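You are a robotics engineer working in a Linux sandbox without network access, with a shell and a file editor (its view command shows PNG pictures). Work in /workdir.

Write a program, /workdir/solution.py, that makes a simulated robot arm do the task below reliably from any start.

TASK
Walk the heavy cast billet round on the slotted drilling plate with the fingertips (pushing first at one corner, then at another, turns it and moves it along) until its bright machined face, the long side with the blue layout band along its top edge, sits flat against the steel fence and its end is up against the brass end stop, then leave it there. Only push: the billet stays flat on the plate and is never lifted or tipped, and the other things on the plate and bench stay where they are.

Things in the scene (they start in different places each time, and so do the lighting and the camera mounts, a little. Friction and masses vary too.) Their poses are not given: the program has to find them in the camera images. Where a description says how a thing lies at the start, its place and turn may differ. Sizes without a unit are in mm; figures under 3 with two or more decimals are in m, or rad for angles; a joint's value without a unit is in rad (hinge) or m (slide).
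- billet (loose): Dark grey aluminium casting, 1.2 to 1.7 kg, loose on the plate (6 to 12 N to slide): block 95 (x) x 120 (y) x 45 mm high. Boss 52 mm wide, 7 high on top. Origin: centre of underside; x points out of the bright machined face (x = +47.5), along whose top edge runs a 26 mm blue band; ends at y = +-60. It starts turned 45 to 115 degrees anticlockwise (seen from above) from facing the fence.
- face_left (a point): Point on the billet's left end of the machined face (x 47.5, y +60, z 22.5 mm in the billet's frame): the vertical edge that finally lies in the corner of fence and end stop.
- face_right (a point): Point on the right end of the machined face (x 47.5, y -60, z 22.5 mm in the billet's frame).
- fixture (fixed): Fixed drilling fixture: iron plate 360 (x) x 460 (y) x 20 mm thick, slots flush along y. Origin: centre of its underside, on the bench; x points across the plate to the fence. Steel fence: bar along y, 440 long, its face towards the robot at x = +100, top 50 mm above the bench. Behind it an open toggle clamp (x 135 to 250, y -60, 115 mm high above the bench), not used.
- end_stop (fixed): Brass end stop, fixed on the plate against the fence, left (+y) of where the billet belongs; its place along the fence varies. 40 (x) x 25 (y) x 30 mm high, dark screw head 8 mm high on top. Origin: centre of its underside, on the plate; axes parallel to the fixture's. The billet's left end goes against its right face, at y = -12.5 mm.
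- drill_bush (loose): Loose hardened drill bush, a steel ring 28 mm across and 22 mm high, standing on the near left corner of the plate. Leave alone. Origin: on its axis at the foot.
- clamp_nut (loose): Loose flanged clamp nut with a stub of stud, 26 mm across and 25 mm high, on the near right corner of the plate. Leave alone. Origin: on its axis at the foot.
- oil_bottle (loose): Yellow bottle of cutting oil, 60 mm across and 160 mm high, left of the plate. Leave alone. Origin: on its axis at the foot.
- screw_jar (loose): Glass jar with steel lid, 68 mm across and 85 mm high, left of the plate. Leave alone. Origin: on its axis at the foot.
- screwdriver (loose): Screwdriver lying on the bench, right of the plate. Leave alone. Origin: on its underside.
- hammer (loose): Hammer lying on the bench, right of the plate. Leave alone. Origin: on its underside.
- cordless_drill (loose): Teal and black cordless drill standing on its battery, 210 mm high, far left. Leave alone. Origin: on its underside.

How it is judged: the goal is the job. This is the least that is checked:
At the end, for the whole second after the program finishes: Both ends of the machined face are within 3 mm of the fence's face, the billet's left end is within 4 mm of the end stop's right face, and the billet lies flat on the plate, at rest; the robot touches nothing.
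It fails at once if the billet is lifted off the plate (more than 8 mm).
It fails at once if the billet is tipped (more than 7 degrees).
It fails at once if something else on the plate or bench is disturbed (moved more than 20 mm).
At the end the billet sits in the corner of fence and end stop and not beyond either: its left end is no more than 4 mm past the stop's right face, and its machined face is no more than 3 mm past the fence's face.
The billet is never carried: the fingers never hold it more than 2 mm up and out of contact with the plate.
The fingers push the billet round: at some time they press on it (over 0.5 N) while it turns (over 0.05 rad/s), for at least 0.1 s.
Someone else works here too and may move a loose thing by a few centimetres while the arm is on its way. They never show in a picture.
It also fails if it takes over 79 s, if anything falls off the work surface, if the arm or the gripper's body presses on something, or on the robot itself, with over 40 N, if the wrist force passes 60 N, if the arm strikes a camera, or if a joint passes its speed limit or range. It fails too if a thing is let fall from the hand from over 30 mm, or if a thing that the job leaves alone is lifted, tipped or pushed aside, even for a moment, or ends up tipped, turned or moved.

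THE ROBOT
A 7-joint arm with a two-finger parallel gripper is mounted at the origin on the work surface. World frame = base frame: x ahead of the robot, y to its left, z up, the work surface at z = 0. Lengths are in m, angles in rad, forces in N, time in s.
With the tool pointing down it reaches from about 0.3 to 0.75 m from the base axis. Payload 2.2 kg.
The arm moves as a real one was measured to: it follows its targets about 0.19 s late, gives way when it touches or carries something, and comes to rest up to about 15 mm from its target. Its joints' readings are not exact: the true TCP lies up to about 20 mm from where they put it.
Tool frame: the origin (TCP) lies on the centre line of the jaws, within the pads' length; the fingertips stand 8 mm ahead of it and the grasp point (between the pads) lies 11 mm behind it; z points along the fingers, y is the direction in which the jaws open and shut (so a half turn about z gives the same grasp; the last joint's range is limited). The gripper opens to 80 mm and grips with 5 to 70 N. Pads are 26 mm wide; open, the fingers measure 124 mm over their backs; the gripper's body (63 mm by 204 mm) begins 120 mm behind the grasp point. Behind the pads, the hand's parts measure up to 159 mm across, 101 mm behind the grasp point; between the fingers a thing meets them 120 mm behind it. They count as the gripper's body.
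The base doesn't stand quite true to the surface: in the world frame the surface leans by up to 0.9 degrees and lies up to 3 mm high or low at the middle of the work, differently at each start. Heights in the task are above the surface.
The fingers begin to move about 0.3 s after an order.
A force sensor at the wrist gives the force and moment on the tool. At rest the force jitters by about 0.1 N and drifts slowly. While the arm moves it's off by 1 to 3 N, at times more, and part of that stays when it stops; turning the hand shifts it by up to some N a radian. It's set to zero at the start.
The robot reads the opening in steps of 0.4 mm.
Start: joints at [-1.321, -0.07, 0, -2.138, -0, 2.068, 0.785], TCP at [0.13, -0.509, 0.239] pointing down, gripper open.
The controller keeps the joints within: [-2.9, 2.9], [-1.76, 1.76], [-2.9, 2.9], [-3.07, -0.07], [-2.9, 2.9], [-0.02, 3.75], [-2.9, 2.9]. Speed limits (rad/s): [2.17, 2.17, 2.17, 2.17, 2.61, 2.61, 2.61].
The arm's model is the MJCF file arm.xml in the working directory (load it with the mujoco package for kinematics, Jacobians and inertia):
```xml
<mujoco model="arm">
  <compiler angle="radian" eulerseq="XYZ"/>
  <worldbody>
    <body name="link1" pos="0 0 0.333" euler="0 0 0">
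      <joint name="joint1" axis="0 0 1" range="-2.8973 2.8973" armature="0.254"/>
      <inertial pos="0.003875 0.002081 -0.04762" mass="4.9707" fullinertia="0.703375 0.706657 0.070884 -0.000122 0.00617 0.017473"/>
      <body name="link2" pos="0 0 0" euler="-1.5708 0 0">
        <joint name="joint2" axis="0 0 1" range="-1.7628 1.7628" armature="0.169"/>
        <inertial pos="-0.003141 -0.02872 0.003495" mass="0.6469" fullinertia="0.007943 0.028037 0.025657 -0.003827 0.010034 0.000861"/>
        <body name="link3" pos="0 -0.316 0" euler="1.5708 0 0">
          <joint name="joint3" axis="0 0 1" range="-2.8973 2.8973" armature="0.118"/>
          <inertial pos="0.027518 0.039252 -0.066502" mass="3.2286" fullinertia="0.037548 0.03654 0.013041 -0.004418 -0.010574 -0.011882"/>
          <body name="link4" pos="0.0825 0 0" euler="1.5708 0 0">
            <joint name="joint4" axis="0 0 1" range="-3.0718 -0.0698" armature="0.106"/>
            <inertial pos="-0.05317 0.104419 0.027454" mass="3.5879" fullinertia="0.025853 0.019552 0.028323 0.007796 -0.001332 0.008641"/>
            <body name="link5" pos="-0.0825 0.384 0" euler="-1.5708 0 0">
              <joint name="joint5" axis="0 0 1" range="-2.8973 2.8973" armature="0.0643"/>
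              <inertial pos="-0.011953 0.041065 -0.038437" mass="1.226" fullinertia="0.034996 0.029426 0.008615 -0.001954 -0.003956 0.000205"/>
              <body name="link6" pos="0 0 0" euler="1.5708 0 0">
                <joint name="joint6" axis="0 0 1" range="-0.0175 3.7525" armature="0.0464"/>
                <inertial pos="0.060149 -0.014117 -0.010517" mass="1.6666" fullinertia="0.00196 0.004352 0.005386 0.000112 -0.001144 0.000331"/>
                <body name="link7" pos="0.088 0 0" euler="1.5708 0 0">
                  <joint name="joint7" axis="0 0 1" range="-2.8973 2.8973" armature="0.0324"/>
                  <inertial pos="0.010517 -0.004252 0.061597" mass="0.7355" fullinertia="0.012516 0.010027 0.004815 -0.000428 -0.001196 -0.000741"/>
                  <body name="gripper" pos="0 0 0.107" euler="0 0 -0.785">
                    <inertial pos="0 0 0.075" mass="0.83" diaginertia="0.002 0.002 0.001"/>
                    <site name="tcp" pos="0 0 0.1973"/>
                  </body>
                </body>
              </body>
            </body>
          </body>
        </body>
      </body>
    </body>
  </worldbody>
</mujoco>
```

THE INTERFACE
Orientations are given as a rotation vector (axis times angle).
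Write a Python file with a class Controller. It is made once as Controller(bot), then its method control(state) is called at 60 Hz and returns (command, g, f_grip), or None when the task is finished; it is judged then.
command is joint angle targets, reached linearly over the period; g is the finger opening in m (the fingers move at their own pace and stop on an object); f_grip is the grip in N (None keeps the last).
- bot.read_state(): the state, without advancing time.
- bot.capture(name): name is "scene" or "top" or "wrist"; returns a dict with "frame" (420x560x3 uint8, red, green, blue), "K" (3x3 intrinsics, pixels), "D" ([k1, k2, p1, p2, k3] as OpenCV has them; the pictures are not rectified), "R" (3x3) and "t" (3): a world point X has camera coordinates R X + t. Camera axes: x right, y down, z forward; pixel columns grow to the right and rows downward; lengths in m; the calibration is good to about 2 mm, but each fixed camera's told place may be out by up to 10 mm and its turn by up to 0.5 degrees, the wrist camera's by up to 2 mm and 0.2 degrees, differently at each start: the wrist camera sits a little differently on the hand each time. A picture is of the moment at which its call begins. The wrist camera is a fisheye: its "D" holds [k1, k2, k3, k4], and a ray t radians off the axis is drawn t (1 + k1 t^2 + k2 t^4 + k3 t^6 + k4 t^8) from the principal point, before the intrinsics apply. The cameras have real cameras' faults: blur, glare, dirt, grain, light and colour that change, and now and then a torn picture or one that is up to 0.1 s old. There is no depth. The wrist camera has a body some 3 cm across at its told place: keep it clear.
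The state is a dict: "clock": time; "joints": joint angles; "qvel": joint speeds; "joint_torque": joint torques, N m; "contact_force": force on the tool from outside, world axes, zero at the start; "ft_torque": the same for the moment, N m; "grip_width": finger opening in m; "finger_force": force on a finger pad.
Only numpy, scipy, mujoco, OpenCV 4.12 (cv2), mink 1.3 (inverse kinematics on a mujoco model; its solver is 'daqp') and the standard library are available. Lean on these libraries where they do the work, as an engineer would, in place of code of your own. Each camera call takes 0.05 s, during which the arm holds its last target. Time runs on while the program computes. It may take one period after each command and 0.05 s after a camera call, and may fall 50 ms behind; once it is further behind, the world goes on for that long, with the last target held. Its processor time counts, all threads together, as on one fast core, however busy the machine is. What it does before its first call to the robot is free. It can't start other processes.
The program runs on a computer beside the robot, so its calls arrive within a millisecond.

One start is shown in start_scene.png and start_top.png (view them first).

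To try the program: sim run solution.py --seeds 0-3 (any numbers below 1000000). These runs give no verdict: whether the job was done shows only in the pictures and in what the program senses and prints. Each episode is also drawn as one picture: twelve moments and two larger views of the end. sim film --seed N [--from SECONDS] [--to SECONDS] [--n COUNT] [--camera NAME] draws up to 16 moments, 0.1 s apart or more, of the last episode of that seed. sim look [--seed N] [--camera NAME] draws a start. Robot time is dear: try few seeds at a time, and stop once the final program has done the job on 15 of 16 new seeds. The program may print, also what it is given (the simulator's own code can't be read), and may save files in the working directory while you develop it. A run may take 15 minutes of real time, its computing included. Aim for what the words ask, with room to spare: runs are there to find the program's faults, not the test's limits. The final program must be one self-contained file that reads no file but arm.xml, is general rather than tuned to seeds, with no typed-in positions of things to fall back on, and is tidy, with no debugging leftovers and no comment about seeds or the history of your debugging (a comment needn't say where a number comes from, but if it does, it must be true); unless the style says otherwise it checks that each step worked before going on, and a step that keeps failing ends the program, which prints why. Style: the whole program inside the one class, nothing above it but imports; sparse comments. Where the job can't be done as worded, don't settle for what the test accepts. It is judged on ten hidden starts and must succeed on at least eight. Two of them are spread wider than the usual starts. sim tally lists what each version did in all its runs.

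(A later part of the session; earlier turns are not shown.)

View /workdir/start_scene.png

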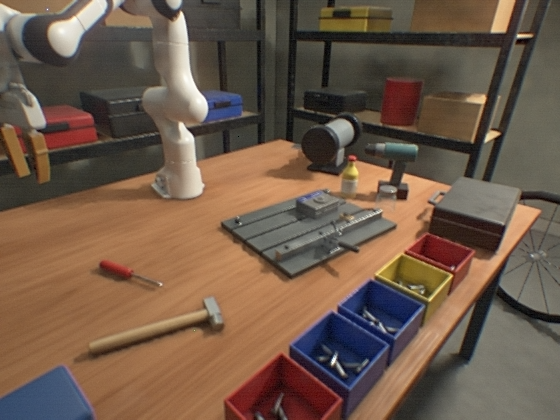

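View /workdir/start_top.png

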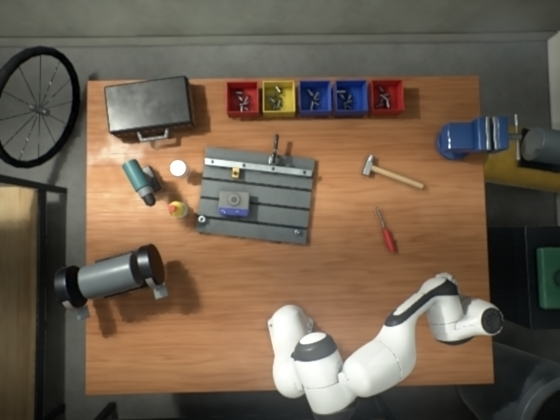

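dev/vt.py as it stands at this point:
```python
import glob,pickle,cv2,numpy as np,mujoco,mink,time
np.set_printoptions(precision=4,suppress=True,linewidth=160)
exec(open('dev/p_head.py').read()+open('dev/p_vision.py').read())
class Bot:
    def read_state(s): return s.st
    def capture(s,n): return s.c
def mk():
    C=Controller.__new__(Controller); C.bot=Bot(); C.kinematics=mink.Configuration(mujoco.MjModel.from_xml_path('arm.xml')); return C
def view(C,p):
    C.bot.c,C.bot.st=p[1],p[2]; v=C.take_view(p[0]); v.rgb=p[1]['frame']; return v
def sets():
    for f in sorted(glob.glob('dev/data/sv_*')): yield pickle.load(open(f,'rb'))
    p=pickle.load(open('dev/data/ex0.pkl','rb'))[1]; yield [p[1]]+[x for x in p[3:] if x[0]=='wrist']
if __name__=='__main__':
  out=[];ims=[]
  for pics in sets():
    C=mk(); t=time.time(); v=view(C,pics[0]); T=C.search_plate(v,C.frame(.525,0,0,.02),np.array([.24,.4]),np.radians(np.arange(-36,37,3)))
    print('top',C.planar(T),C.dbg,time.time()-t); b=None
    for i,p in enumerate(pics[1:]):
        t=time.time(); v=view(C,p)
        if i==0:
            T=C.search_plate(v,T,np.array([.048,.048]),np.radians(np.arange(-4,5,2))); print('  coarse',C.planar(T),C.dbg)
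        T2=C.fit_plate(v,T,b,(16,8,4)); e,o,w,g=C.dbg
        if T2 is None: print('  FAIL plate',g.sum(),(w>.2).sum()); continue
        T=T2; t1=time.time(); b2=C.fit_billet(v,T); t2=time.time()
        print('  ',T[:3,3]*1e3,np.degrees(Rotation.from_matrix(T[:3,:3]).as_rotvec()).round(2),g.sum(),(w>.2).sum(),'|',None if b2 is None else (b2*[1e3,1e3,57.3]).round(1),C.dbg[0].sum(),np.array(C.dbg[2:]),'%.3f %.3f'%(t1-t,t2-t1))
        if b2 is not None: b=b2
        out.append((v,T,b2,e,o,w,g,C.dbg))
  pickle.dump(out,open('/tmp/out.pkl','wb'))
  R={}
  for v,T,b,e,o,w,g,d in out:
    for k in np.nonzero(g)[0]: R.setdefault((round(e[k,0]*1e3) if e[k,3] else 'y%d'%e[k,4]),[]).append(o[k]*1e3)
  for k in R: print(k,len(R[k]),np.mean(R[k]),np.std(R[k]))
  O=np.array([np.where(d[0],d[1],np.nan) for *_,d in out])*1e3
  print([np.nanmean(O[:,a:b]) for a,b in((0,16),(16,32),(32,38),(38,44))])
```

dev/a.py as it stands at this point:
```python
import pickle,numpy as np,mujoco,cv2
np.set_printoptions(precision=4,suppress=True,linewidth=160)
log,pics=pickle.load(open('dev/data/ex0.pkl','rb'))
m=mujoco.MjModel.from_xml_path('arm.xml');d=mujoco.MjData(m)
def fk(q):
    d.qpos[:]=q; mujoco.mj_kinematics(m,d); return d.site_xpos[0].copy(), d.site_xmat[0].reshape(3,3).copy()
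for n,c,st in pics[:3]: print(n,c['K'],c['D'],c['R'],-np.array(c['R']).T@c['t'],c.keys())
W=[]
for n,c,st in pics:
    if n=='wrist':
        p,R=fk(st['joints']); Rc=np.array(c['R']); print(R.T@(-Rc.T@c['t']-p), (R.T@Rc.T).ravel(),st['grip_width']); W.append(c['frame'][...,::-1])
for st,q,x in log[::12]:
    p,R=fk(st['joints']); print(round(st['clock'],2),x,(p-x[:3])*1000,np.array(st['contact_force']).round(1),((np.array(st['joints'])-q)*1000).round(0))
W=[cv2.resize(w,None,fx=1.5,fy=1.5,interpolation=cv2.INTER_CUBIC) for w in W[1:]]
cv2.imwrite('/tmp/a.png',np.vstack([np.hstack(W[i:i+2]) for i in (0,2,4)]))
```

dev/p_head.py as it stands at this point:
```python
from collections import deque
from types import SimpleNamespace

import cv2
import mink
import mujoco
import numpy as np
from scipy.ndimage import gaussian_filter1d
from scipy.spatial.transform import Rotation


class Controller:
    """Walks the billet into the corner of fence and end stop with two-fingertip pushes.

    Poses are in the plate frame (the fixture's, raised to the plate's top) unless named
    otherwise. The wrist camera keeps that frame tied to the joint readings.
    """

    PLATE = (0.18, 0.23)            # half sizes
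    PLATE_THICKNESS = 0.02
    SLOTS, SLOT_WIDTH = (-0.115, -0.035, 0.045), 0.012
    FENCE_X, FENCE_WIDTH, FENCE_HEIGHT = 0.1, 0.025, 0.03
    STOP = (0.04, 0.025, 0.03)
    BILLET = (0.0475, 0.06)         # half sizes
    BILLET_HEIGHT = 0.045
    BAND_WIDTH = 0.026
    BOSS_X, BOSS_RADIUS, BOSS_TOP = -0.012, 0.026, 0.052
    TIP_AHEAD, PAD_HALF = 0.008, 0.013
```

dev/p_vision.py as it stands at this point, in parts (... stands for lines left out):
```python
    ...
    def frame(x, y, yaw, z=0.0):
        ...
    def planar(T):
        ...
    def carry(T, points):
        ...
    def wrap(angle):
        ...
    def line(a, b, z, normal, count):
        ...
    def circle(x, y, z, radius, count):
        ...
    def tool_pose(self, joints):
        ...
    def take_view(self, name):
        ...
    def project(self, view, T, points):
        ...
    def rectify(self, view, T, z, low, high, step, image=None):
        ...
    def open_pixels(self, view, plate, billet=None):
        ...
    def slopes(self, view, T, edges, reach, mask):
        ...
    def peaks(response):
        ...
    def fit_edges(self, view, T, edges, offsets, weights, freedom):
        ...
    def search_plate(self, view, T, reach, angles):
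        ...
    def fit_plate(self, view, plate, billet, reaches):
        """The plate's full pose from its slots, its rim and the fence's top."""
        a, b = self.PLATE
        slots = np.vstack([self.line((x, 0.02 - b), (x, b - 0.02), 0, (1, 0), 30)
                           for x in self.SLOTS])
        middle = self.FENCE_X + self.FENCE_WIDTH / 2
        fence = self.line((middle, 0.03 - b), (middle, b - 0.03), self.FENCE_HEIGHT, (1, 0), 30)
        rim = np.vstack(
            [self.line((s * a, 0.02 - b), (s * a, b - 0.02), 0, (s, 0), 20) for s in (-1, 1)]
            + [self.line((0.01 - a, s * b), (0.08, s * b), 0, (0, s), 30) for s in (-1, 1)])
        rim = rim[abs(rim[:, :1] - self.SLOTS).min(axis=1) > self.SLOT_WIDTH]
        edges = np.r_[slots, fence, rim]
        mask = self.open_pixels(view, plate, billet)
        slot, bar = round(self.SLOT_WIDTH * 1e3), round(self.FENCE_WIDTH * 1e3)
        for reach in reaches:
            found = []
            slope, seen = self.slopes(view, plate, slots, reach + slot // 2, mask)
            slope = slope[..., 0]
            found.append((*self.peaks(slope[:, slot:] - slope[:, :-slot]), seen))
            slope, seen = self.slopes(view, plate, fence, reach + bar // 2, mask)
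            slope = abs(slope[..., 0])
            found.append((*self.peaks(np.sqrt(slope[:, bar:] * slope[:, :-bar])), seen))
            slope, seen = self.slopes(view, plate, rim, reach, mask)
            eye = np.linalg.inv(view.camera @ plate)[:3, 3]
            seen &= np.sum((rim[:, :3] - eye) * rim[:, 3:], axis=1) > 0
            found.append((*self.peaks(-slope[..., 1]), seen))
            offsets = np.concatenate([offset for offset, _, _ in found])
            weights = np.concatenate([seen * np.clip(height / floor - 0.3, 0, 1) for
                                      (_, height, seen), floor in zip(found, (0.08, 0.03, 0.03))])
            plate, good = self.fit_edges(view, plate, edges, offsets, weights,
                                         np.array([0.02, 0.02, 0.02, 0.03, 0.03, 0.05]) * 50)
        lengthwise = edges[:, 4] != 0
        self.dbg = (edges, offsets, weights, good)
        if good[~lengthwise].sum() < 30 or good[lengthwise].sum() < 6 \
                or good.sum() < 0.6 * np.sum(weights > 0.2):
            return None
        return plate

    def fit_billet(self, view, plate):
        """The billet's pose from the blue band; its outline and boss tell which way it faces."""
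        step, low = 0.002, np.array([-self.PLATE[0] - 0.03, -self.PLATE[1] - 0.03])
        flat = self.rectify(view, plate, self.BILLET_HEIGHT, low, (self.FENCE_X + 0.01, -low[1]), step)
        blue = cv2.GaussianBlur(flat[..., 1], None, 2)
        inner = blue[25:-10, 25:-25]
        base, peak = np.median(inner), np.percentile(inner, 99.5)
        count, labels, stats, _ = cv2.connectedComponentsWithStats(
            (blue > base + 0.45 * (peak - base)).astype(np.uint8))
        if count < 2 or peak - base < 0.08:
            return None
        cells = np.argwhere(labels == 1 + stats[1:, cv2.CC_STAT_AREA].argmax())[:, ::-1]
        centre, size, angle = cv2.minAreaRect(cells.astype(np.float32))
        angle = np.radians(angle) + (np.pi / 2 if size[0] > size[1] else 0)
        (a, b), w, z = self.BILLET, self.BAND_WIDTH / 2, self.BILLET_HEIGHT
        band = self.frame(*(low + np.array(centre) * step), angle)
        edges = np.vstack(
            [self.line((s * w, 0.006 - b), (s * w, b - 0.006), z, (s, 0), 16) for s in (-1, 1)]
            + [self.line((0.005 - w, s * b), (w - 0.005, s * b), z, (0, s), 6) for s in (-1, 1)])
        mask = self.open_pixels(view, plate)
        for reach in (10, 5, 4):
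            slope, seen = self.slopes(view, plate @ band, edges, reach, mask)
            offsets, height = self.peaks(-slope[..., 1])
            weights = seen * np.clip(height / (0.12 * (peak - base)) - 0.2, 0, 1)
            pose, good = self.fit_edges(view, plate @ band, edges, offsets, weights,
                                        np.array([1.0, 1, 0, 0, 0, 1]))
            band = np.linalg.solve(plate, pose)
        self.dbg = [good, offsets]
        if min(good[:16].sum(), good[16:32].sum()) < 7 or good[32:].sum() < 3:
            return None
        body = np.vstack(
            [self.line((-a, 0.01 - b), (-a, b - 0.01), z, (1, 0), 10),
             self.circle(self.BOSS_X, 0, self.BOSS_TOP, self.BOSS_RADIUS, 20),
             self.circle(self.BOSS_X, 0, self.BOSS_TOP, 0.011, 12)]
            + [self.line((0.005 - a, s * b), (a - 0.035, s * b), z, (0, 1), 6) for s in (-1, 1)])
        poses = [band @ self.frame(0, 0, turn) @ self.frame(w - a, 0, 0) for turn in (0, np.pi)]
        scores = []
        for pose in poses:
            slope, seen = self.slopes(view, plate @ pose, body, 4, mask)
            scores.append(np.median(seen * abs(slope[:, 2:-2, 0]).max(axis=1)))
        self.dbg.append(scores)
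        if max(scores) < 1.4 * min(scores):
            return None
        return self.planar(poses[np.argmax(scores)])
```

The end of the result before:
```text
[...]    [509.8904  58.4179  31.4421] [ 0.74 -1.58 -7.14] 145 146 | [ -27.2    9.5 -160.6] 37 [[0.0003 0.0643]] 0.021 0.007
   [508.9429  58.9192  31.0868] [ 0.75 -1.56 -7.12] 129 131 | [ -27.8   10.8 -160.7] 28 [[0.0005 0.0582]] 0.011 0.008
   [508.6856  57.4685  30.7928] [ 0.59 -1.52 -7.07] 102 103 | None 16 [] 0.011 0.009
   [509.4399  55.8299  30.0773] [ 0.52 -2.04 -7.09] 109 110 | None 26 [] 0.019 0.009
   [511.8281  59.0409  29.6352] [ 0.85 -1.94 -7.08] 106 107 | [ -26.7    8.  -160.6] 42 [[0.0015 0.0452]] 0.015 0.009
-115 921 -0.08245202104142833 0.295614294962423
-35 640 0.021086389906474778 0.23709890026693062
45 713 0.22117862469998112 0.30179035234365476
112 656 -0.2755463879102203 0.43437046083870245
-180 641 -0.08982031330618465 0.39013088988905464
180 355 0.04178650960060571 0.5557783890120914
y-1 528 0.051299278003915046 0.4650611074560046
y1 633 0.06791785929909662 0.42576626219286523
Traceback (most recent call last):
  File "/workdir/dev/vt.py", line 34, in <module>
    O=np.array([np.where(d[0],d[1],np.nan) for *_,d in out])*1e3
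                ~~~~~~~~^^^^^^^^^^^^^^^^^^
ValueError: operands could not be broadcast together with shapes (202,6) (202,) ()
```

```bash
cd /workdir; cat > dev/c.py <<'E'
exec(open('dev/vt.py').read().split("if __name__")[0])
out=pickle.load(open('/tmp/out.pkl','rb')); C=mk()
first=[o for i,o in enumerate(out) if (i%3==0 and i<=33)]
def rect(v,T,z,lo,hi,st):
    img=v.image; v.image=v.rgb[...,::-1].copy(); r=C.rectify(v,T,z,lo,hi,st); v.image=img; return r
rows=[]
for v,T,b,*_ in first:
    r=rect(v,T,.02,(-.19,-.25),(-.07,.25),.001).transpose(1,0,2)[::-1,::-1]
    r=np.clip(r*(130/r.mean()),0,255).astype(np.uint8); rows.append(cv2.resize(r,None,fx=1.6,fy=1.6))
cv2.imwrite('/tmp/a.png',np.hstack([np.vstack(rows[:6]),np.vstack(rows[6:])]))
B=[np.mean([rect(v,T@C.frame(*b),z,(-.07,-.07),(.07,.07),.00025).astype(float) for v,T,b,*_ in first],0) for z in (.045,.052)]
cv2.imwrite('/tmp/b.png',np.clip((np.hstack(B)-50)*2,0,255))
O=np.array([np.where(o[-1][0],o[-1][1],np.nan) for o in first])*1e3
print([np.nanmean(O[:,a:b]) for a,b in((0,16),(16,32),(32,38),(38,44))])
E
python dev/c.py
```

View /tmp/a.png

View /tmp/b.png

```text
[np.float64(0.19221235982745408), np.float64(0.18471509187293123), np.float64(-0.8793562165999287), np.float64(-0.8907344970357371)]
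[ WARN:0@3.108] global loadsave.cpp:1063 imwrite_ Unsupported depth image for selected encoder is fallbacked to CV_8U.
```

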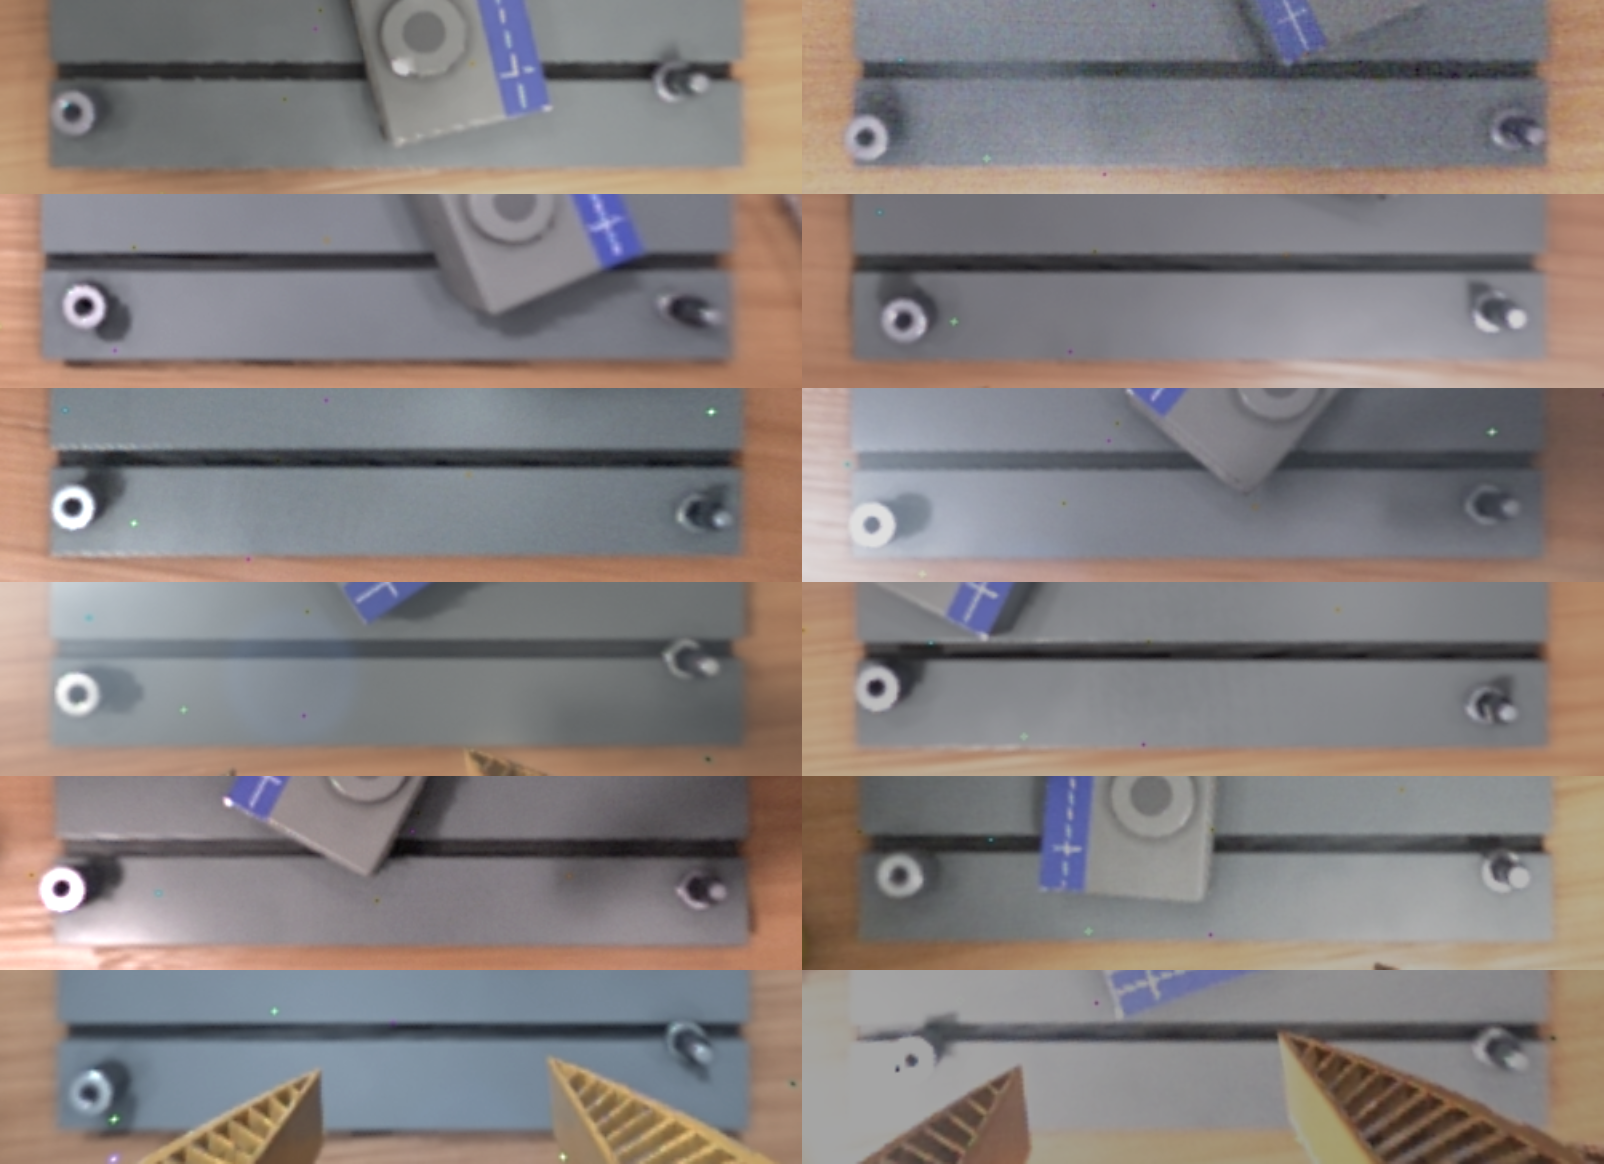

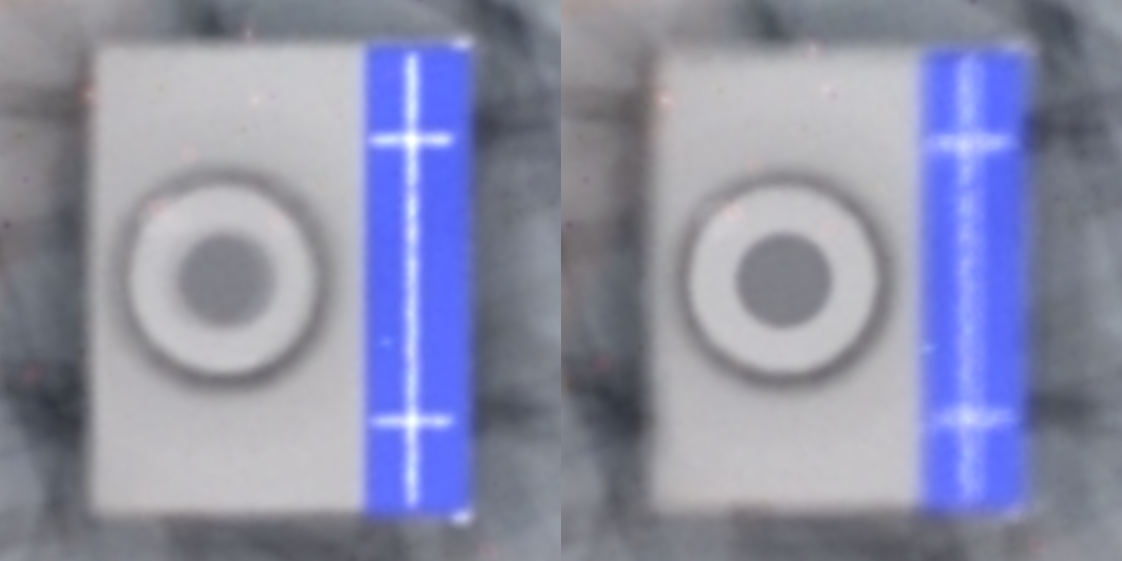

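```bash
cd /workdir; python - <<'E'
import re
s=open('dev/p_head.py').read()
s=s.replace("BOSS_X, BOSS_RADIUS, BOSS_TOP = -0.012, 0.026, 0.052","BOSS_X, BOSS_RADII, BOSS_TOP = -0.0145, (0.012, 0.024), 0.052")
open('dev/p_head.py','w').write(s)
s=open('dev/p_vision.py').read()
s=re.sub(r" +self\.dbg.*\n","",s)
s=s.replace("np.array([0.02, 0.02, 0.02, 0.03, 0.03, 0.05]) * 50","np.ones(6)")
s=s.replace("def fit_billet(self, view, plate):","def fit_billet(self, view, plate, last):")
s=s.replace('''its outline and boss tell which way it faces''','''the boss tells which way it faces''')
s=s.replace("(0.005 - w, s * b), (w - 0.005, s * b)","(0.005 - w, s * end), (w - 0.005, s * end)").replace("        band = self.frame(*(low","        end = b - 0.001\n        band = self.frame(*(low")
a=s.index("        body = np.vstack(")
s=s[:a]+'''        boss = np.vstack([self.circle(self.BOSS_X, 0, self.BOSS_TOP, r, 16) for r in self.BOSS_RADII])
        poses = [band @ self.frame(0, 0, turn) @ self.frame(w - a, 0, 0) for turn in (0, np.pi)]
        scores = []
        for pose in poses:
            slope, seen = self.slopes(view, plate @ pose, boss, 4, mask)
            scores.append(np.median(seen * abs(slope[:, 2:-2, 0]).max(axis=1)))
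        poses = [self.planar(pose) for pose in poses]
        if max(scores) > 0.012 + 2 * min(scores):
            return poses[np.argmax(scores)]
        if last is None:
            return None
        return min(poses, key=lambda pose: abs(self.wrap(pose[2] - last[2])))

    def find_stop(self, view, plate, billet):
        """The y of the end stop's right face, from the top edge further from the camera."""
        depth, width, height = self.STOP
        step, low = 0.001, (self.FENCE_X - depth + 0.004, 0.02 - self.PLATE[1])
        window = (view, plate, height, low, (self.FENCE_X - 0.004, -low[1]), step)
        seen = self.rectify(*window, self.open_pixels(view, plate, billet)).all(axis=1)
        brass = -np.percentile(self.rectify(*window)[..., 1], 30, axis=1)
        brass = (brass - np.median(brass)) * seen
        cells = round(width / step)
        middle = np.convolve(brass, np.ones(cells), "same").argmax()
        y = low[1] + middle * step
        far = np.sign(y - np.linalg.inv(view.camera @ plate)[1, 3])
        edge = y + far * width / 2
        edges = self.line((low[0], edge), (self.FENCE_X - 0.005, edge), height, (0, far), 12)
        slope, seen = self.slopes(view, plate, edges, 9, self.open_pixels(view, plate, billet))
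        offsets, strength = self.peaks(slope[..., 1].mean(axis=0, keepdims=True))
        if not seen.all() or strength[0] < 0.015:
            return None
        return edge + far * offsets[0] - (width if far > 0 else 0)

    def find_loose(self, view, plate, billet, side, last):
        """The bush (side +1) or the nut (-1): the plate itself shows no detail along y."""
        step, (a, b) = 0.002, self.PLATE
        low = np.array([-a - 0.01, min(side * 0.1, side * (b + 0.02))])
        window = (view, plate, 0.014, low, low + (0.15, b - 0.08), step)
        mask = self.open_pixels(view, plate, billet)
        rim = self.project(view, plate, np.linspace((-a, side * b, 0), (0, side * b, 0), 8))
        plain = cv2.polylines(mask.copy(), [np.round(rim).astype(np.int32)], False, 0, 5)
        usable = cv2.erode(self.rectify(*window, plain), np.ones((3, 3), np.uint8))
        flat = self.rectify(*window)[..., 0]
        detail = abs(cv2.Sobel(flat - cv2.GaussianBlur(flat, None, 2.5), -1, 0, 1))
        detail = np.maximum(detail - 2 * np.median(detail), 0)
        score = cv2.GaussianBlur(np.sqrt(detail) * usable, None, 4)
        _, top, _, cell = cv2.minMaxLoc(score)
        found = low + step * np.array(cell)
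        self.dbg = (score, top)
        if last is None:
            return found if top > 0.15 else None
        column, row = np.round((last - low) / step).astype(int)
        in_sight = cv2.erode(self.rectify(*window, mask), np.ones((17, 17), np.uint8))[row, column]
        return found if in_sight and top > 0.15 + 2 * score[row, column] else last

'''
open('dev/p_vision.py','w').write(s)
E
cat > dev/c.py <<'E'
exec(open('dev/vt.py').read().split("if __name__")[0])
out=pickle.load(open('/tmp/out.pkl','rb')); C=mk()
def rect(v,T,z,lo,hi,st):
    img=v.image; v.image=v.rgb[...,::-1].copy(); r=C.rectify(v,T,z,lo,hi,st); v.image=img; return r
rows=[]
for i,(v,T,*_) in enumerate(out):
    first=i%3==0 and i<=33
    if first: b=None; L=[None,None]
    b2=C.fit_billet(v,T,b)
    if first: b=b2
    st=C.find_stop(v,T,b); r=rect(v,T,.014,(-.19,-.25),(-.07,.25),.001); r=np.clip(r*(130/r.mean()),0,255).astype(np.uint8); tx=''
    for k,side in enumerate((1,-1)):
        f=C.find_loose(v,T,b,side,None); L[k]=C.find_loose(v,T,b,side,L[k]); tx+=' %s %s %.2f'%(None if f is None else (f*1e3).round(),None if L[k] is None else (L[k]*1e3).round(),C.dbg[1])
        if L[k] is not None: cv2.circle(r,tuple(int(a) for a in (L[k]+[.19,.25])*1e3),18,(0,0,255),1)
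    print('*' if first else ' ',None if b2 is None else (b2*[1e3,1e3,57.3]).round(1),st and round(st*1e3,1),tx)
    if first: rows.append(cv2.resize(r.transpose(1,0,2)[::-1,::-1],None,fx=1.6,fy=1.6))
cv2.imwrite('/tmp/a.png',np.hstack([np.vstack(rows[:6]),np.vstack(rows[6:])]))
E
python dev/c.py
```

View /tmp/a.png

```text
* [-87.2 -22.2 -76. ] 69.5  [-140.  200.] [-140.  200.] 0.70 [-118. -166.] [-118. -166.] 0.64
  [-87.9 -23.6 -75.9] 69.0  [-140.  198.] [-140.  200.] 0.69 [-118. -166.] [-118. -166.] 0.59
  None None  [-138.  200.] [-140.  200.] 0.71 [-120. -164.] [-118. -166.] 0.57
* [-68.4 -63.8 -66.8] 70.8  [-140.  192.] [-140.  192.] 0.95 [-142. -176.] [-142. -176.] 0.43
  None 70.7  [-142.  192.] [-140.  192.] 0.95 None [-142. -176.] 0.05
  [-67.2 -63.  -66.8] 71.5  [-140.  192.] [-140.  192.] 0.93 [-144. -174.] [-142. -176.] 0.42
* [  -8.  -133.8  174.4] 71.9  [-144.  198.] [-144.  198.] 0.86 [-148. -186.] [-148. -186.] 0.54
  None 71.9  [-146.  198.] [-144.  198.] 0.85 [-148. -180.] [-148. -186.] 0.37
  None 70.9  [-144.  200.] [-144.  198.] 0.92 [-152. -180.] [-148. -186.] 0.46
* [ -20.5   -0.7 -146.4] 96.9  [-142.  198.] [-142.  198.] 0.60 [-118. -176.] [-118. -176.] 0.59
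  [ -20.2   -1.7 -146.4] 95.9  [-142.  198.] [-142.  198.] 0.75 [-118. -174.] [-118. -176.] 0.25
  None None  [-140.  196.] [-142.  198.] 0.69 [-120. -172.] [-118. -176.] 0.47
* [-56.7  30.8  61.7] 69.7  [-142.  202.] [-142.  202.] 0.80 [-142. -190.] [-142. -190.] 0.59
  [-57.2  29.8  61.8] 68.9  [-142.  200.] [-142.  202.] 0.79 [-140. -184.] [-142. -190.] 0.66
  None None  [-140.  204.] [-142.  202.] 0.77 [-142. -184.] [-142. -190.] 0.60
* [  17.3 -108.8  178.7] 109.3  [-148.  190.] [-148.  190.] 0.73 [-118. -180.] [-118. -180.] 0.59
  [  17.5 -108.3  179.3] 108.8  [-148.  192.] [-148.  190.] 0.70 None [-118. -180.] 0.12
  [  17.9 -107.8  178.9] None  [-148.  192.] [-148.  190.] 0.81 [-116. -170.] [-118. -180.] 0.55
* [-33.8 -64.2 114.8] 88.6  [-156.  202.] [-156.  202.] 0.53 [-152. -190.] [-152. -190.] 0.42
  [-33.8 -65.3 114.9] 88.2  [-158.  202.] [-156.  202.] 0.51 [-152. -190.] [-152. -190.] 0.39
  None None  [-156.  202.] [-156.  202.] 0.61 [-154. -188.] [-152. -190.] 0.40
* [ -6.6 -70.1 -18.5] 70.7  [-148.  184.] [-148.  184.] 0.79 [-146. -182.] [-146. -182.] 0.52
  None 69.7  [-150.  184.] [-148.  184.] 0.73 [-144. -180.] [-146. -182.] 0.52
  None 68.1  [-148.  184.] [-148.  184.] 0.84 [-148. -178.] [-146. -182.] 0.48
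* [-58.2 -27.   50.2] 110.9  [-154.  200.] [-154.  200.] 0.48 [-144. -176.] [-144. -176.] 0.45
  [-58.2 -27.2  50.3] 111.3  [-156.  200.] [-154.  200.] 0.73 [-144. -174.] [-144. -176.] 0.27
  None None  [-156.  200.] [-154.  200.] 0.77 [-146. -174.] [-144. -176.] 0.45
* [ -27.4  141.8 -116.3] 49.1  [-136.  196.] [-136.  196.] 0.76 [-148. -180.] [-148. -180.] 0.60
  [ -27.4  142.  -116.2] 49.1  [-136.  198.] [-136.  196.] 0.81 [-146. -178.] [-148. -180.] 0.63
  None 50.3  [-136.  198.] [-136.  196.] 0.83 [-150. -180.] [-148. -180.] 0.63
* [-78.1  40.2  85.3] 112.2  [-132.  190.] [-132.  190.] 0.68 [-128. -188.] [-128. -188.] 0.58
  [-78.4  40.5  85.2] 112.7  [-134.  190.] [-132.  190.] 0.65 [-126. -184.] [-128. -188.] 0.62
  None None  [-130.  190.] [-132.  190.] 0.70 [-130. -186.] [-128. -188.] 0.64
* [ -26.6    8.7 -160.6] 111.0  [-120.  172.] [-120.  172.] 0.47 [-118. -182.] [-118. -182.] 0.56
  [ -27.1    9.2 -160.6] 110.5  [-128.  194.] [-120.  172.] 1.07 [-118. -180.] [-118. -182.] 0.51
  [ -27.4    9.7 -160.7] 110.0  [-126.  194.] [-120.  172.] 1.28 [-114. -180.] [-118. -182.] 0.46
  None 110.4  [-124.  176.] [-120.  172.] 0.49 None [-118. -182.] 0.00
  None None  None [-120.  172.] 0.00 [-118. -182.] [-118. -182.] 0.62
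  [ -26.8    8.2 -160.7] 109.6  None [-120.  172.] 0.09 None [-118. -182.] 0.15
```

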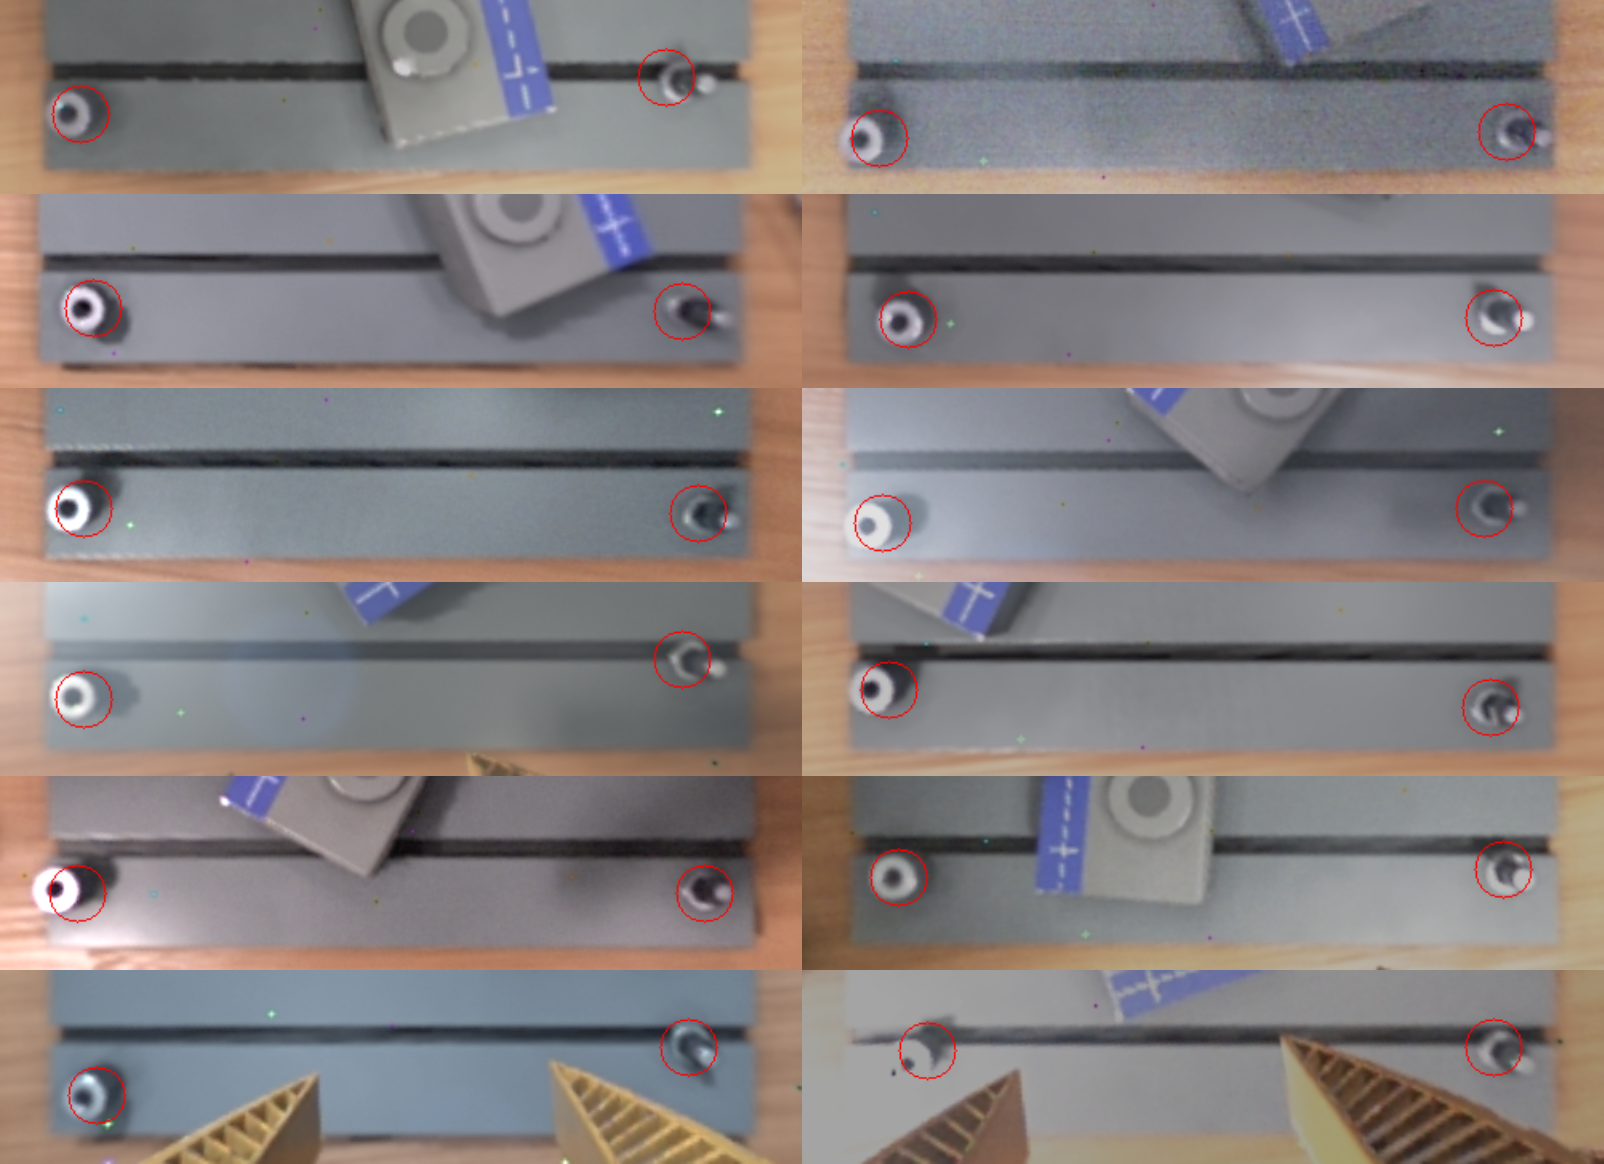

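```bash
cd /workdir; sed -i '/self.dbg/d' dev/p_vision.py; cat > dev/p_motion.py <<'E'
    def __init__(self, bot):
        self.bot = bot
        model = mujoco.MjModel.from_xml_path("arm.xml")
        self.kinematics = mink.Configuration(model)
        self.reference = mink.Configuration(model)
        self.reach_task = mink.FrameTask("tcp", "site", 1.0, 1.0, lm_damping=1e-4)
        self.elbow_task = mink.PostureTask(model, np.array([0, 0, 0.03, 0, 0, 0, 0]))
        self.elbow_task.set_target(np.zeros(7))
        self.joint_limits = [mink.ConfigurationLimit(model)]
        self.state = bot.read_state()
        joints = np.array(self.state["joints"])
        self.reference.update(joints)
        self.history = deque([(self.state["clock"], joints)], maxlen=30)
        self.expected, self.bias, self.command = joints.copy(), np.zeros(7), joints.copy()
        self.dt = self.PERIOD
        self.plate = self.anchor = np.eye(4)
        self.goal = self.hand()
        self.opening = 0.08
        self.billet = self.stop = None
        self.loose = [None, None]
        self.steps = self.job()

    def control(self, state):
        self.dt = np.clip(state["clock"] - self.state["clock"], self.PERIOD, 0.15)
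        self.state = state
        try:
            next(self.steps)
        except StopIteration:
            return None
        except RuntimeError as reason:
            print(f"Stopped at {state['clock']:.1f} s: {reason}")
            return None
        return self.servo(), self.opening, 40.0

    # Arm

    def hand(self, tool=None, plate=None):
        """Where the middle of the fingertips is: x, y, z and heading."""
        tool = self.tool_pose(self.state["joints"]) if tool is None else tool
        T = np.linalg.solve(self.plate if plate is None else plate, tool)
        return np.r_[self.carry(T, (0, 0, self.TIP_AHEAD)), self.planar(T)[2]]

    def force(self):
        return self.plate[:3, :3].T @ self.state["contact_force"]

    def servo(self):
        """Joint targets for the goal, corrected for the friction and load the arm gives way to."""
        self.anchor = self.anchor + 0.15 * (self.plate - self.anchor)
        x, y, z, heading = self.goal
        target = self.anchor @ self.frame(x, y, heading, z + self.TIP_AHEAD) @ np.diag([1, -1, -1, 1])
        self.reach_task.set_target(mink.SE3.from_matrix(target))
        for _ in range(2):
            self.reference.integrate_inplace(mink.solve_ik(
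                self.reference, [self.reach_task, self.elbow_task], 1.0, "daqp", 1e-6,
                limits=self.joint_limits), 1.0)
        now, wanted = self.state["clock"], self.reference.q
        self.history.append((now, wanted))
        delayed = next((q for t, q in reversed(self.history) if t <= now - self.ARM_DELAY),
                       self.history[0][1])
        self.expected += (delayed - self.expected) * (1 - np.exp(-self.dt / self.ARM_LAG))
        error = np.clip(self.expected - self.state["joints"], -0.03, 0.03)
        self.bias = np.clip(self.bias + 3.0 * self.dt * error, -0.2, 0.2)
        change = wanted + self.bias + 0.4 * error - self.command
        self.command = self.command + change / max(1, abs(change / self.JOINT_STEP).max())
        return self.command

    def pause(self, seconds):
        until = self.state["clock"] + seconds
        while self.state["clock"] < until:
            yield

    def glide(self, goal, seconds):
        start, count = self.goal.copy(), int(np.ceil(seconds / self.PERIOD))
        for i in range(1, count + 1):
            self.goal = start + (goal - start) * (1 - np.cos(np.pi * i / count)) / 2
            yield

E
python - <<'E'
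s=open('/workdir/dev/p_head.py').read()
s+='''    PERIOD = 1 / 60
    ARM_DELAY, ARM_LAG = 0.07, 0.12
    JOINT_STEP = np.array([1.6, 1.6, 1.6, 1.6, 2.0, 2.0, 2.0]) / 60

'''
open('/workdir/dev/p_head.py','w').write(s)
E
cat > dev/p_exp.py <<'E'
    def look(self):
        view=self.take_view('wrist'); p=self.fit_plate(view,self.plate,self.billet,(14,6,4)); b=None
        if p is not None: b=self.fit_billet(view,p,self.billet)
        self.looks.append((self.state,view.tool,p,b,self.goal.copy(),self.plate))
        if b is not None: self.billet=b
        return p,b
    def job(self):
        import pickle,time
        self.looks=[];self.log=[]
        for _ in self.exp():
            self.log.append((self.state,self.goal.copy(),self.hand(),self.bias.copy(),self.command.copy(),self.reference.q)); yield
        pickle.dump((self.looks,self.log),open('dev/data/push.pkl','wb'))
    def exp(self):
        v=self.take_view('top'); T=self.search_plate(v,self.frame(.525,0,0,.02),np.array([.24,.4]),np.radians(np.arange(-36,37,3)))
        self.plate=self.anchor=T; self.goal=self.hand()
        yield from self.glide(np.array([-.06,0,.2,0]),2.2); yield from self.pause(.5)
        v=self.take_view('wrist'); T=self.search_plate(v,T,np.array([.048,.048]),np.radians(np.arange(-4,5,2)))
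        self.plate=self.fit_plate(v,T,None,(16,8,4)); self.billet=self.fit_billet(v,self.plate,None); print(self.billet)
        for k,beta,R,turn in ((1,-.45,.08,1.2),(0,-.6,.06,1.0),(2,.3,-.1,.7)):
            a=self.BILLET[k%2]; self.opening=(.08,.06)[k%2]
            def place(gap):
                p=self.planar(self.frame(*self.billet)@self.frame(0,0,k*np.pi/2)@self.frame(-a-.013-gap,0,0)); p[2]=self.wrap(p[2]-.8)+.8; return p
            p=place(.012); yield from self.glide(np.r_[p[:2],.08,p[2]],1.2+.55*abs(p[2]-self.goal[3])); yield from self.pause(.5)
            self.plate=self.look()[0]; p=place(.012)
            yield from self.glide(np.r_[p[:2],.02,p[2]],1.); yield from self.pause(.4)
            self.plate=self.look()[0]; p=place(-.002)
            yield from self.glide(np.r_[p[:2],.02,p[2]],.6)
            B=self.frame(*self.billet)@self.frame(0,0,k*np.pi/2); s=0; n=0
            while s<abs(R)*turn:
                s+=.04*self.dt; th=s/R; n+=1
                H=B@self.frame(R*(np.sin(beta+th)-np.sin(beta)),R*(np.cos(beta)-np.cos(beta+th)),th)@self.frame(-a-.011,0,0)
                self.goal=np.r_[H[:2,3],.02,p[2]+th]
                if n%12==0: self.look()
                yield
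                if np.linalg.norm(self.force())>20: break
            yield from self.pause(.6); self.look()
            yield from self.glide(self.goal-.012*np.array([np.cos(self.goal[3]),np.sin(self.goal[3]),0,0]),.4); yield from self.pause(.4); self.look()
            yield from self.glide(self.goal+[0,0,.06,0],.7)
E
cat dev/p_head.py dev/p_motion.py dev/p_vision.py dev/p_exp.py > dev/exp.py; sim run dev/exp.py --seeds 2
cat > dev/d.py <<'E'
exec(open('dev/vt.py').read().split("if __name__")[0].replace("+open('dev/p_vision.py')","+open('dev/p_motion.py').read()+open('dev/p_vision.py')"))
np.set_printoptions(precision=1,suppress=True,linewidth=200)
C=mk(); looks,log=pickle.load(open('dev/data/push.pkl','rb'))
S=np.array([1e3,1e3,1e3,57.3]); pb=None
for st,tool,p,b,goal,pl in looks:
    if b is None: print('fail',p is None); continue
    h=C.hand(tool,p); h0=C.hand(tool,pl); H=C.frame(h[0],h[1],h[3]); rel=C.planar(np.linalg.inv(H)@C.frame(*b)); rel[2]=(rel[2]+np.pi/4)%(np.pi/2)-np.pi/4
    f=H[:3,:3].T@p[:3,:3].T@st['contact_force']; e=goal-h; e[3]=C.wrap(e[3]); e[:3]=H[:3,:3].T@e[:3]
    T=np.linalg.solve(p,tool); tilt=(H[:3,:3].T@T[:3,2])[:2]*57.3
    d=''
    if pb is not None:
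        D=b-pb; D[2]=C.wrap(D[2]); d='R %.0f beta %.0f'%(1e3*np.hypot(*D[:2])/D[2],57.3*C.wrap(np.arctan2(D[1],D[0])-(h[3]+rel[2]-D[2]/2)))
    pb=b
    print('%.2f'%st['clock'],b*S[1:],'rel',rel*S[1:],'z %.1f'%(h[2]*1e3),'vis-kin',(h-h0)*S,'err',e*S,'tilt',tilt,'F',f,'M %.2f'%st['ft_torque'][2],d)
E
python dev/d.py
```

```text
seed 2: ran (29.27 s)
  peaks (forces smoothed over 0.04 s; joint_speed as a share of its limit): {'wrist_N': 37.56, 'joint_speed': 0.67}
  printed:
    [-2.05864306e-02 -6.39735447e-04 -2.55511036e+00]
seed 2 drawn, picture: /workdir/pics/film_13_2.png
1 run
5.05 [ -20.3   -0.2 -146.2] rel [81.9  2.1  0.4] z 79.9 vis-kin [-0.1 -2.9 -0.3 -0.1] err [-2.9  1.4  0.1  0.2] tilt [ 0.4 -0.1] F [0.2 0.  0.1] M 0.00 
6.50 [ -20.3   -0.6 -146.2] rel [83.9  0.   0.4] z 19.3 vis-kin [ 1.3 -0.7  0.8 -0.1] err [-1.5 -0.3  0.7  0.3] tilt [-0.  -0.2] F [ 0.3 -0.2 -0.1] M -0.00 R 612 beta -27
7.33 [ -19.7   -1.3 -145.5] rel [72.6 -0.7 -0.2] z 21.1 vis-kin [ 0.   0.7 -0.1 -0.1] err [  8.3 -10.1  -1.1   4.9] tilt [-0.   0.3] F [-3.5 -1.1  0.8] M -0.12 R 77 beta 4
7.58 [ -15.4   -5.9 -140. ] rel [73.2 -1.6 -0.8] z 19.3 vis-kin [ 0.2  1.2  0.1 -0. ] err [ 11.5 -17.1   0.7   6. ] tilt [-0.2  0.2] F [-2.2  0.9  2.2] M -0.10 R 65 beta 6
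7.83 [  -9.3  -17.3 -131.7] rel [72.9  2.   0.1] z 17.0 vis-kin [ 1.   1.4  0.1 -0.1] err [  7.  -13.9   3.    5.7] tilt [-0.5 -0.1] F [-1.5 -0.3 -0.2] M 0.03 R 90 beta -16
8.08 [  -4.8  -25.1 -124.7] rel [73.   5.5 -0. ] z 18.2 vis-kin [ 1.5  1.7 -0.1 -0.1] err [  7.1 -11.2   1.8   5.8] tilt [-0.4  0.1] F [-2.5  0.8  0.1] M -0.01 R 73 beta -22
8.33 [  -0.8  -30.  -118.6] rel [72.2  7.3 -1.2] z 19.4 vis-kin [ 1.9  1.7 -0.2 -0.1] err [  8.4 -11.4   0.6   5.7] tilt [-0.3  0.2] F [-2.3  1.  -0.2] M -0.01 R 60 beta -19
8.58 [   5.   -36.2 -110.4] rel [72.5  7.8 -0.1] z 19.8 vis-kin [ 2.6  2.3 -0.1 -0.1] err [  8.8 -11.8   0.2   5.7] tilt [-0.3  0.4] F [-1.5  0.6 -1.1] M -0.00 R 59 beta -22
8.83 [   9.6  -39.8 -104.2] rel [71.4 10.7 -1.1] z 21.4 vis-kin [ 2.8  2.6 -0.2 -0.1] err [  9.9 -11.2  -1.4   5.7] tilt [0.  0.6] F [-2.8 -0.2 -0.8] M -0.01 R 54 beta -21
9.08 [ 20.  -43.5 -95.8] rel [72.2 11.6  0. ] z 23.6 vis-kin [ 3.2  3.4 -0.2 -0. ] err [  7.2 -12.6  -3.6   5.6] tilt [0.7 0.7] F [-3.   0.2  0.3] M 0.03 R 75 beta -10
9.33 [ 32.1 -46.4 -88.7] rel [72.8 12.  -0. ] z 22.8 vis-kin [ 3.7  4.4  0.1 -0. ] err [  2.7 -13.8  -2.8   5.6] tilt [0.9 0.6] F [-1.9  0.9  1.3] M 0.03 R 100 beta -11
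10.15 [ 35.6 -46.9 -84.9] rel [69.5 13.4 -8.2] z 18.9 vis-kin [4.  6.2 0.5 0.1] err [-1.2 -6.8  1.1 -0.7] tilt [-0.4  0.8] F [-7.4  3.   2. ] M 0.30 R 54 beta -11
11.00 [ 35.6 -46.9 -84.9] rel [70.4 19.5 -7.6] z 18.3 vis-kin [4.4 6.2 0.5 0.1] err [-12.   -1.5   1.7  -0.1] tilt [0.4 0.6] F [-2.3  1.4 -0.8] M 0.10 R -206 beta 161
14.40 [ 35.9 -46.7 -84.8] rel [77.8  0.3  0.1] z 81.0 vis-kin [-0.9  5.9  1.6  0.1] err [ 5.4 -0.  -1.   0. ] tilt [-0.1  0.1] F [ 0.2  0.1 -0.1] M 0.01 R 208 beta 108
15.85 [ 35.9 -46.5 -84.8] rel [72.3 -3.3  0.1] z 19.2 vis-kin [ 1.4 -0.2  0.2 -0. ] err [-0.  -3.5  0.8  0.1] tilt [ 0.1 -0.2] F [ 0.  -0.2  0.2] M -0.01 R -2463 beta 165
16.68 [ 35.3 -48.2 -84.3] rel [60.6 -1.8 -0.8] z 19.4 vis-kin [ 0.3  0.3  0.1 -0.1] err [  7.6 -11.8   0.6   6.4] tilt [0.  0.1] F [-2.4 -0.1  0. ] M -0.15 R 207 beta -24
16.93 [ 31.1 -55.4 -78. ] rel [62.  -3.4 -2.5] z 19.2 vis-kin [ 0.5  0.4 -0.  -0.1] err [ 11.4 -14.9   0.8   7.9] tilt [-0.1 -0. ] F [-2.7 -0.1  1.8] M -0.17 R 75 beta -39
17.18 [ 27.1 -65.7 -69.5] rel [57.6  1.1 -3.8] z 19.0 vis-kin [ 0.7  0.3 -0.4 -0.1] err [ 7.1 -8.7  1.   7.7] tilt [-0.  -0.3] F [-2.6 -2.2  0. ] M -0.17 R 75 beta -37
17.43 [ 24.6 -81.3 -58.1] rel [61.6 -2.2 -2. ] z 19.4 vis-kin [ 1.4 -0.6 -0.1 -0.1] err [ 7.6 -7.6  0.6  7.6] tilt [-0.5 -0.2] F [-4.3 -1.3  0.4] M -0.22 R 80 beta -36
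17.68 [ 24.2 -88.7 -52.4] rel [59.7 -3.4 -5.8] z 18.7 vis-kin [ 1.8 -0.3 -0.5 -0.2] err [ 9.5 -9.4  1.3  7.7] tilt [-0.5 -0.2] F [-4.4 -1.9  0.1] M -0.23 R 73 beta -37
17.93 [  26.1 -105.1  -39.4] rel [59.1 -8.7 -2.4] z 18.3 vis-kin [ 2.6 -0.1 -0.7 -0.2] err [ 6.1 -9.2  1.7  7.7] tilt [-0.5  0.2] F [-3.9 -2.2  0.1] M -0.22 R 73 beta -38
18.62 [  31.5 -117.7  -26.6] rel [ 60.1 -11.   -0.1] z 18.2 vis-kin [ 3.3  0.4 -1.  -0.1] err [-0.4  2.7  1.8 -0.2] tilt [-0.5  0.3] F [-5.8 -2.3  0.2] M -0.16 R 61 beta -34
19.47 [  31.4 -117.8  -26.5] rel [ 60.8 -20.1  -0.2] z 22.8 vis-kin [ 3.3  0.2 -0.9 -0. ] err [-11.7  -5.8  -2.8  -0.5] tilt [0.8 1. ] F [0.3 0.1 0.2] M 0.00 R 52 beta -98
23.65 [  31.3 -117.7  -26.6] rel [73.9  7.6 -0.2] z 80.8 vis-kin [ 4.1  6.4  1.4 -0. ] err [ 1.3  7.7 -0.8 -0.1] tilt [ 0.3 -0.5] F [0.3 0.2 0.2] M 0.00 R -75 beta 10
25.10 [  31.5 -117.7  -26.4] rel [74.3 -1.2 -0. ] z 29.6 vis-kin [ 1.6 -0.6  0.3 -0. ] err [ 2.  -0.9 -9.6 -0.2] tilt [ 0.2 -0.1] F [ 4.5  2.  14.3] M 0.22 R 73 beta -140
26.37 [  31.6 -117.6  -26.4] rel [72.8  0.   0.8] z 28.5 vis-kin [ 1.1 -0.7  0.4 -0. ] err [15.  -0.1 -8.5  0.4] tilt [-1.9 -0.5] F [-8.   5.  26.5] M -0.38 R -192 beta -114
27.22 [  31.5 -117.5  -26.5] rel [72.7  0.2  0.7] z 28.4 vis-kin [ 1.2 -0.7  0.9 -0.1] err [ 2.7  0.  -8.4  0.4] tilt [-1.  -0.1] F [-8.7  6.2 34.2] M -0.39 R -218 beta -17
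```

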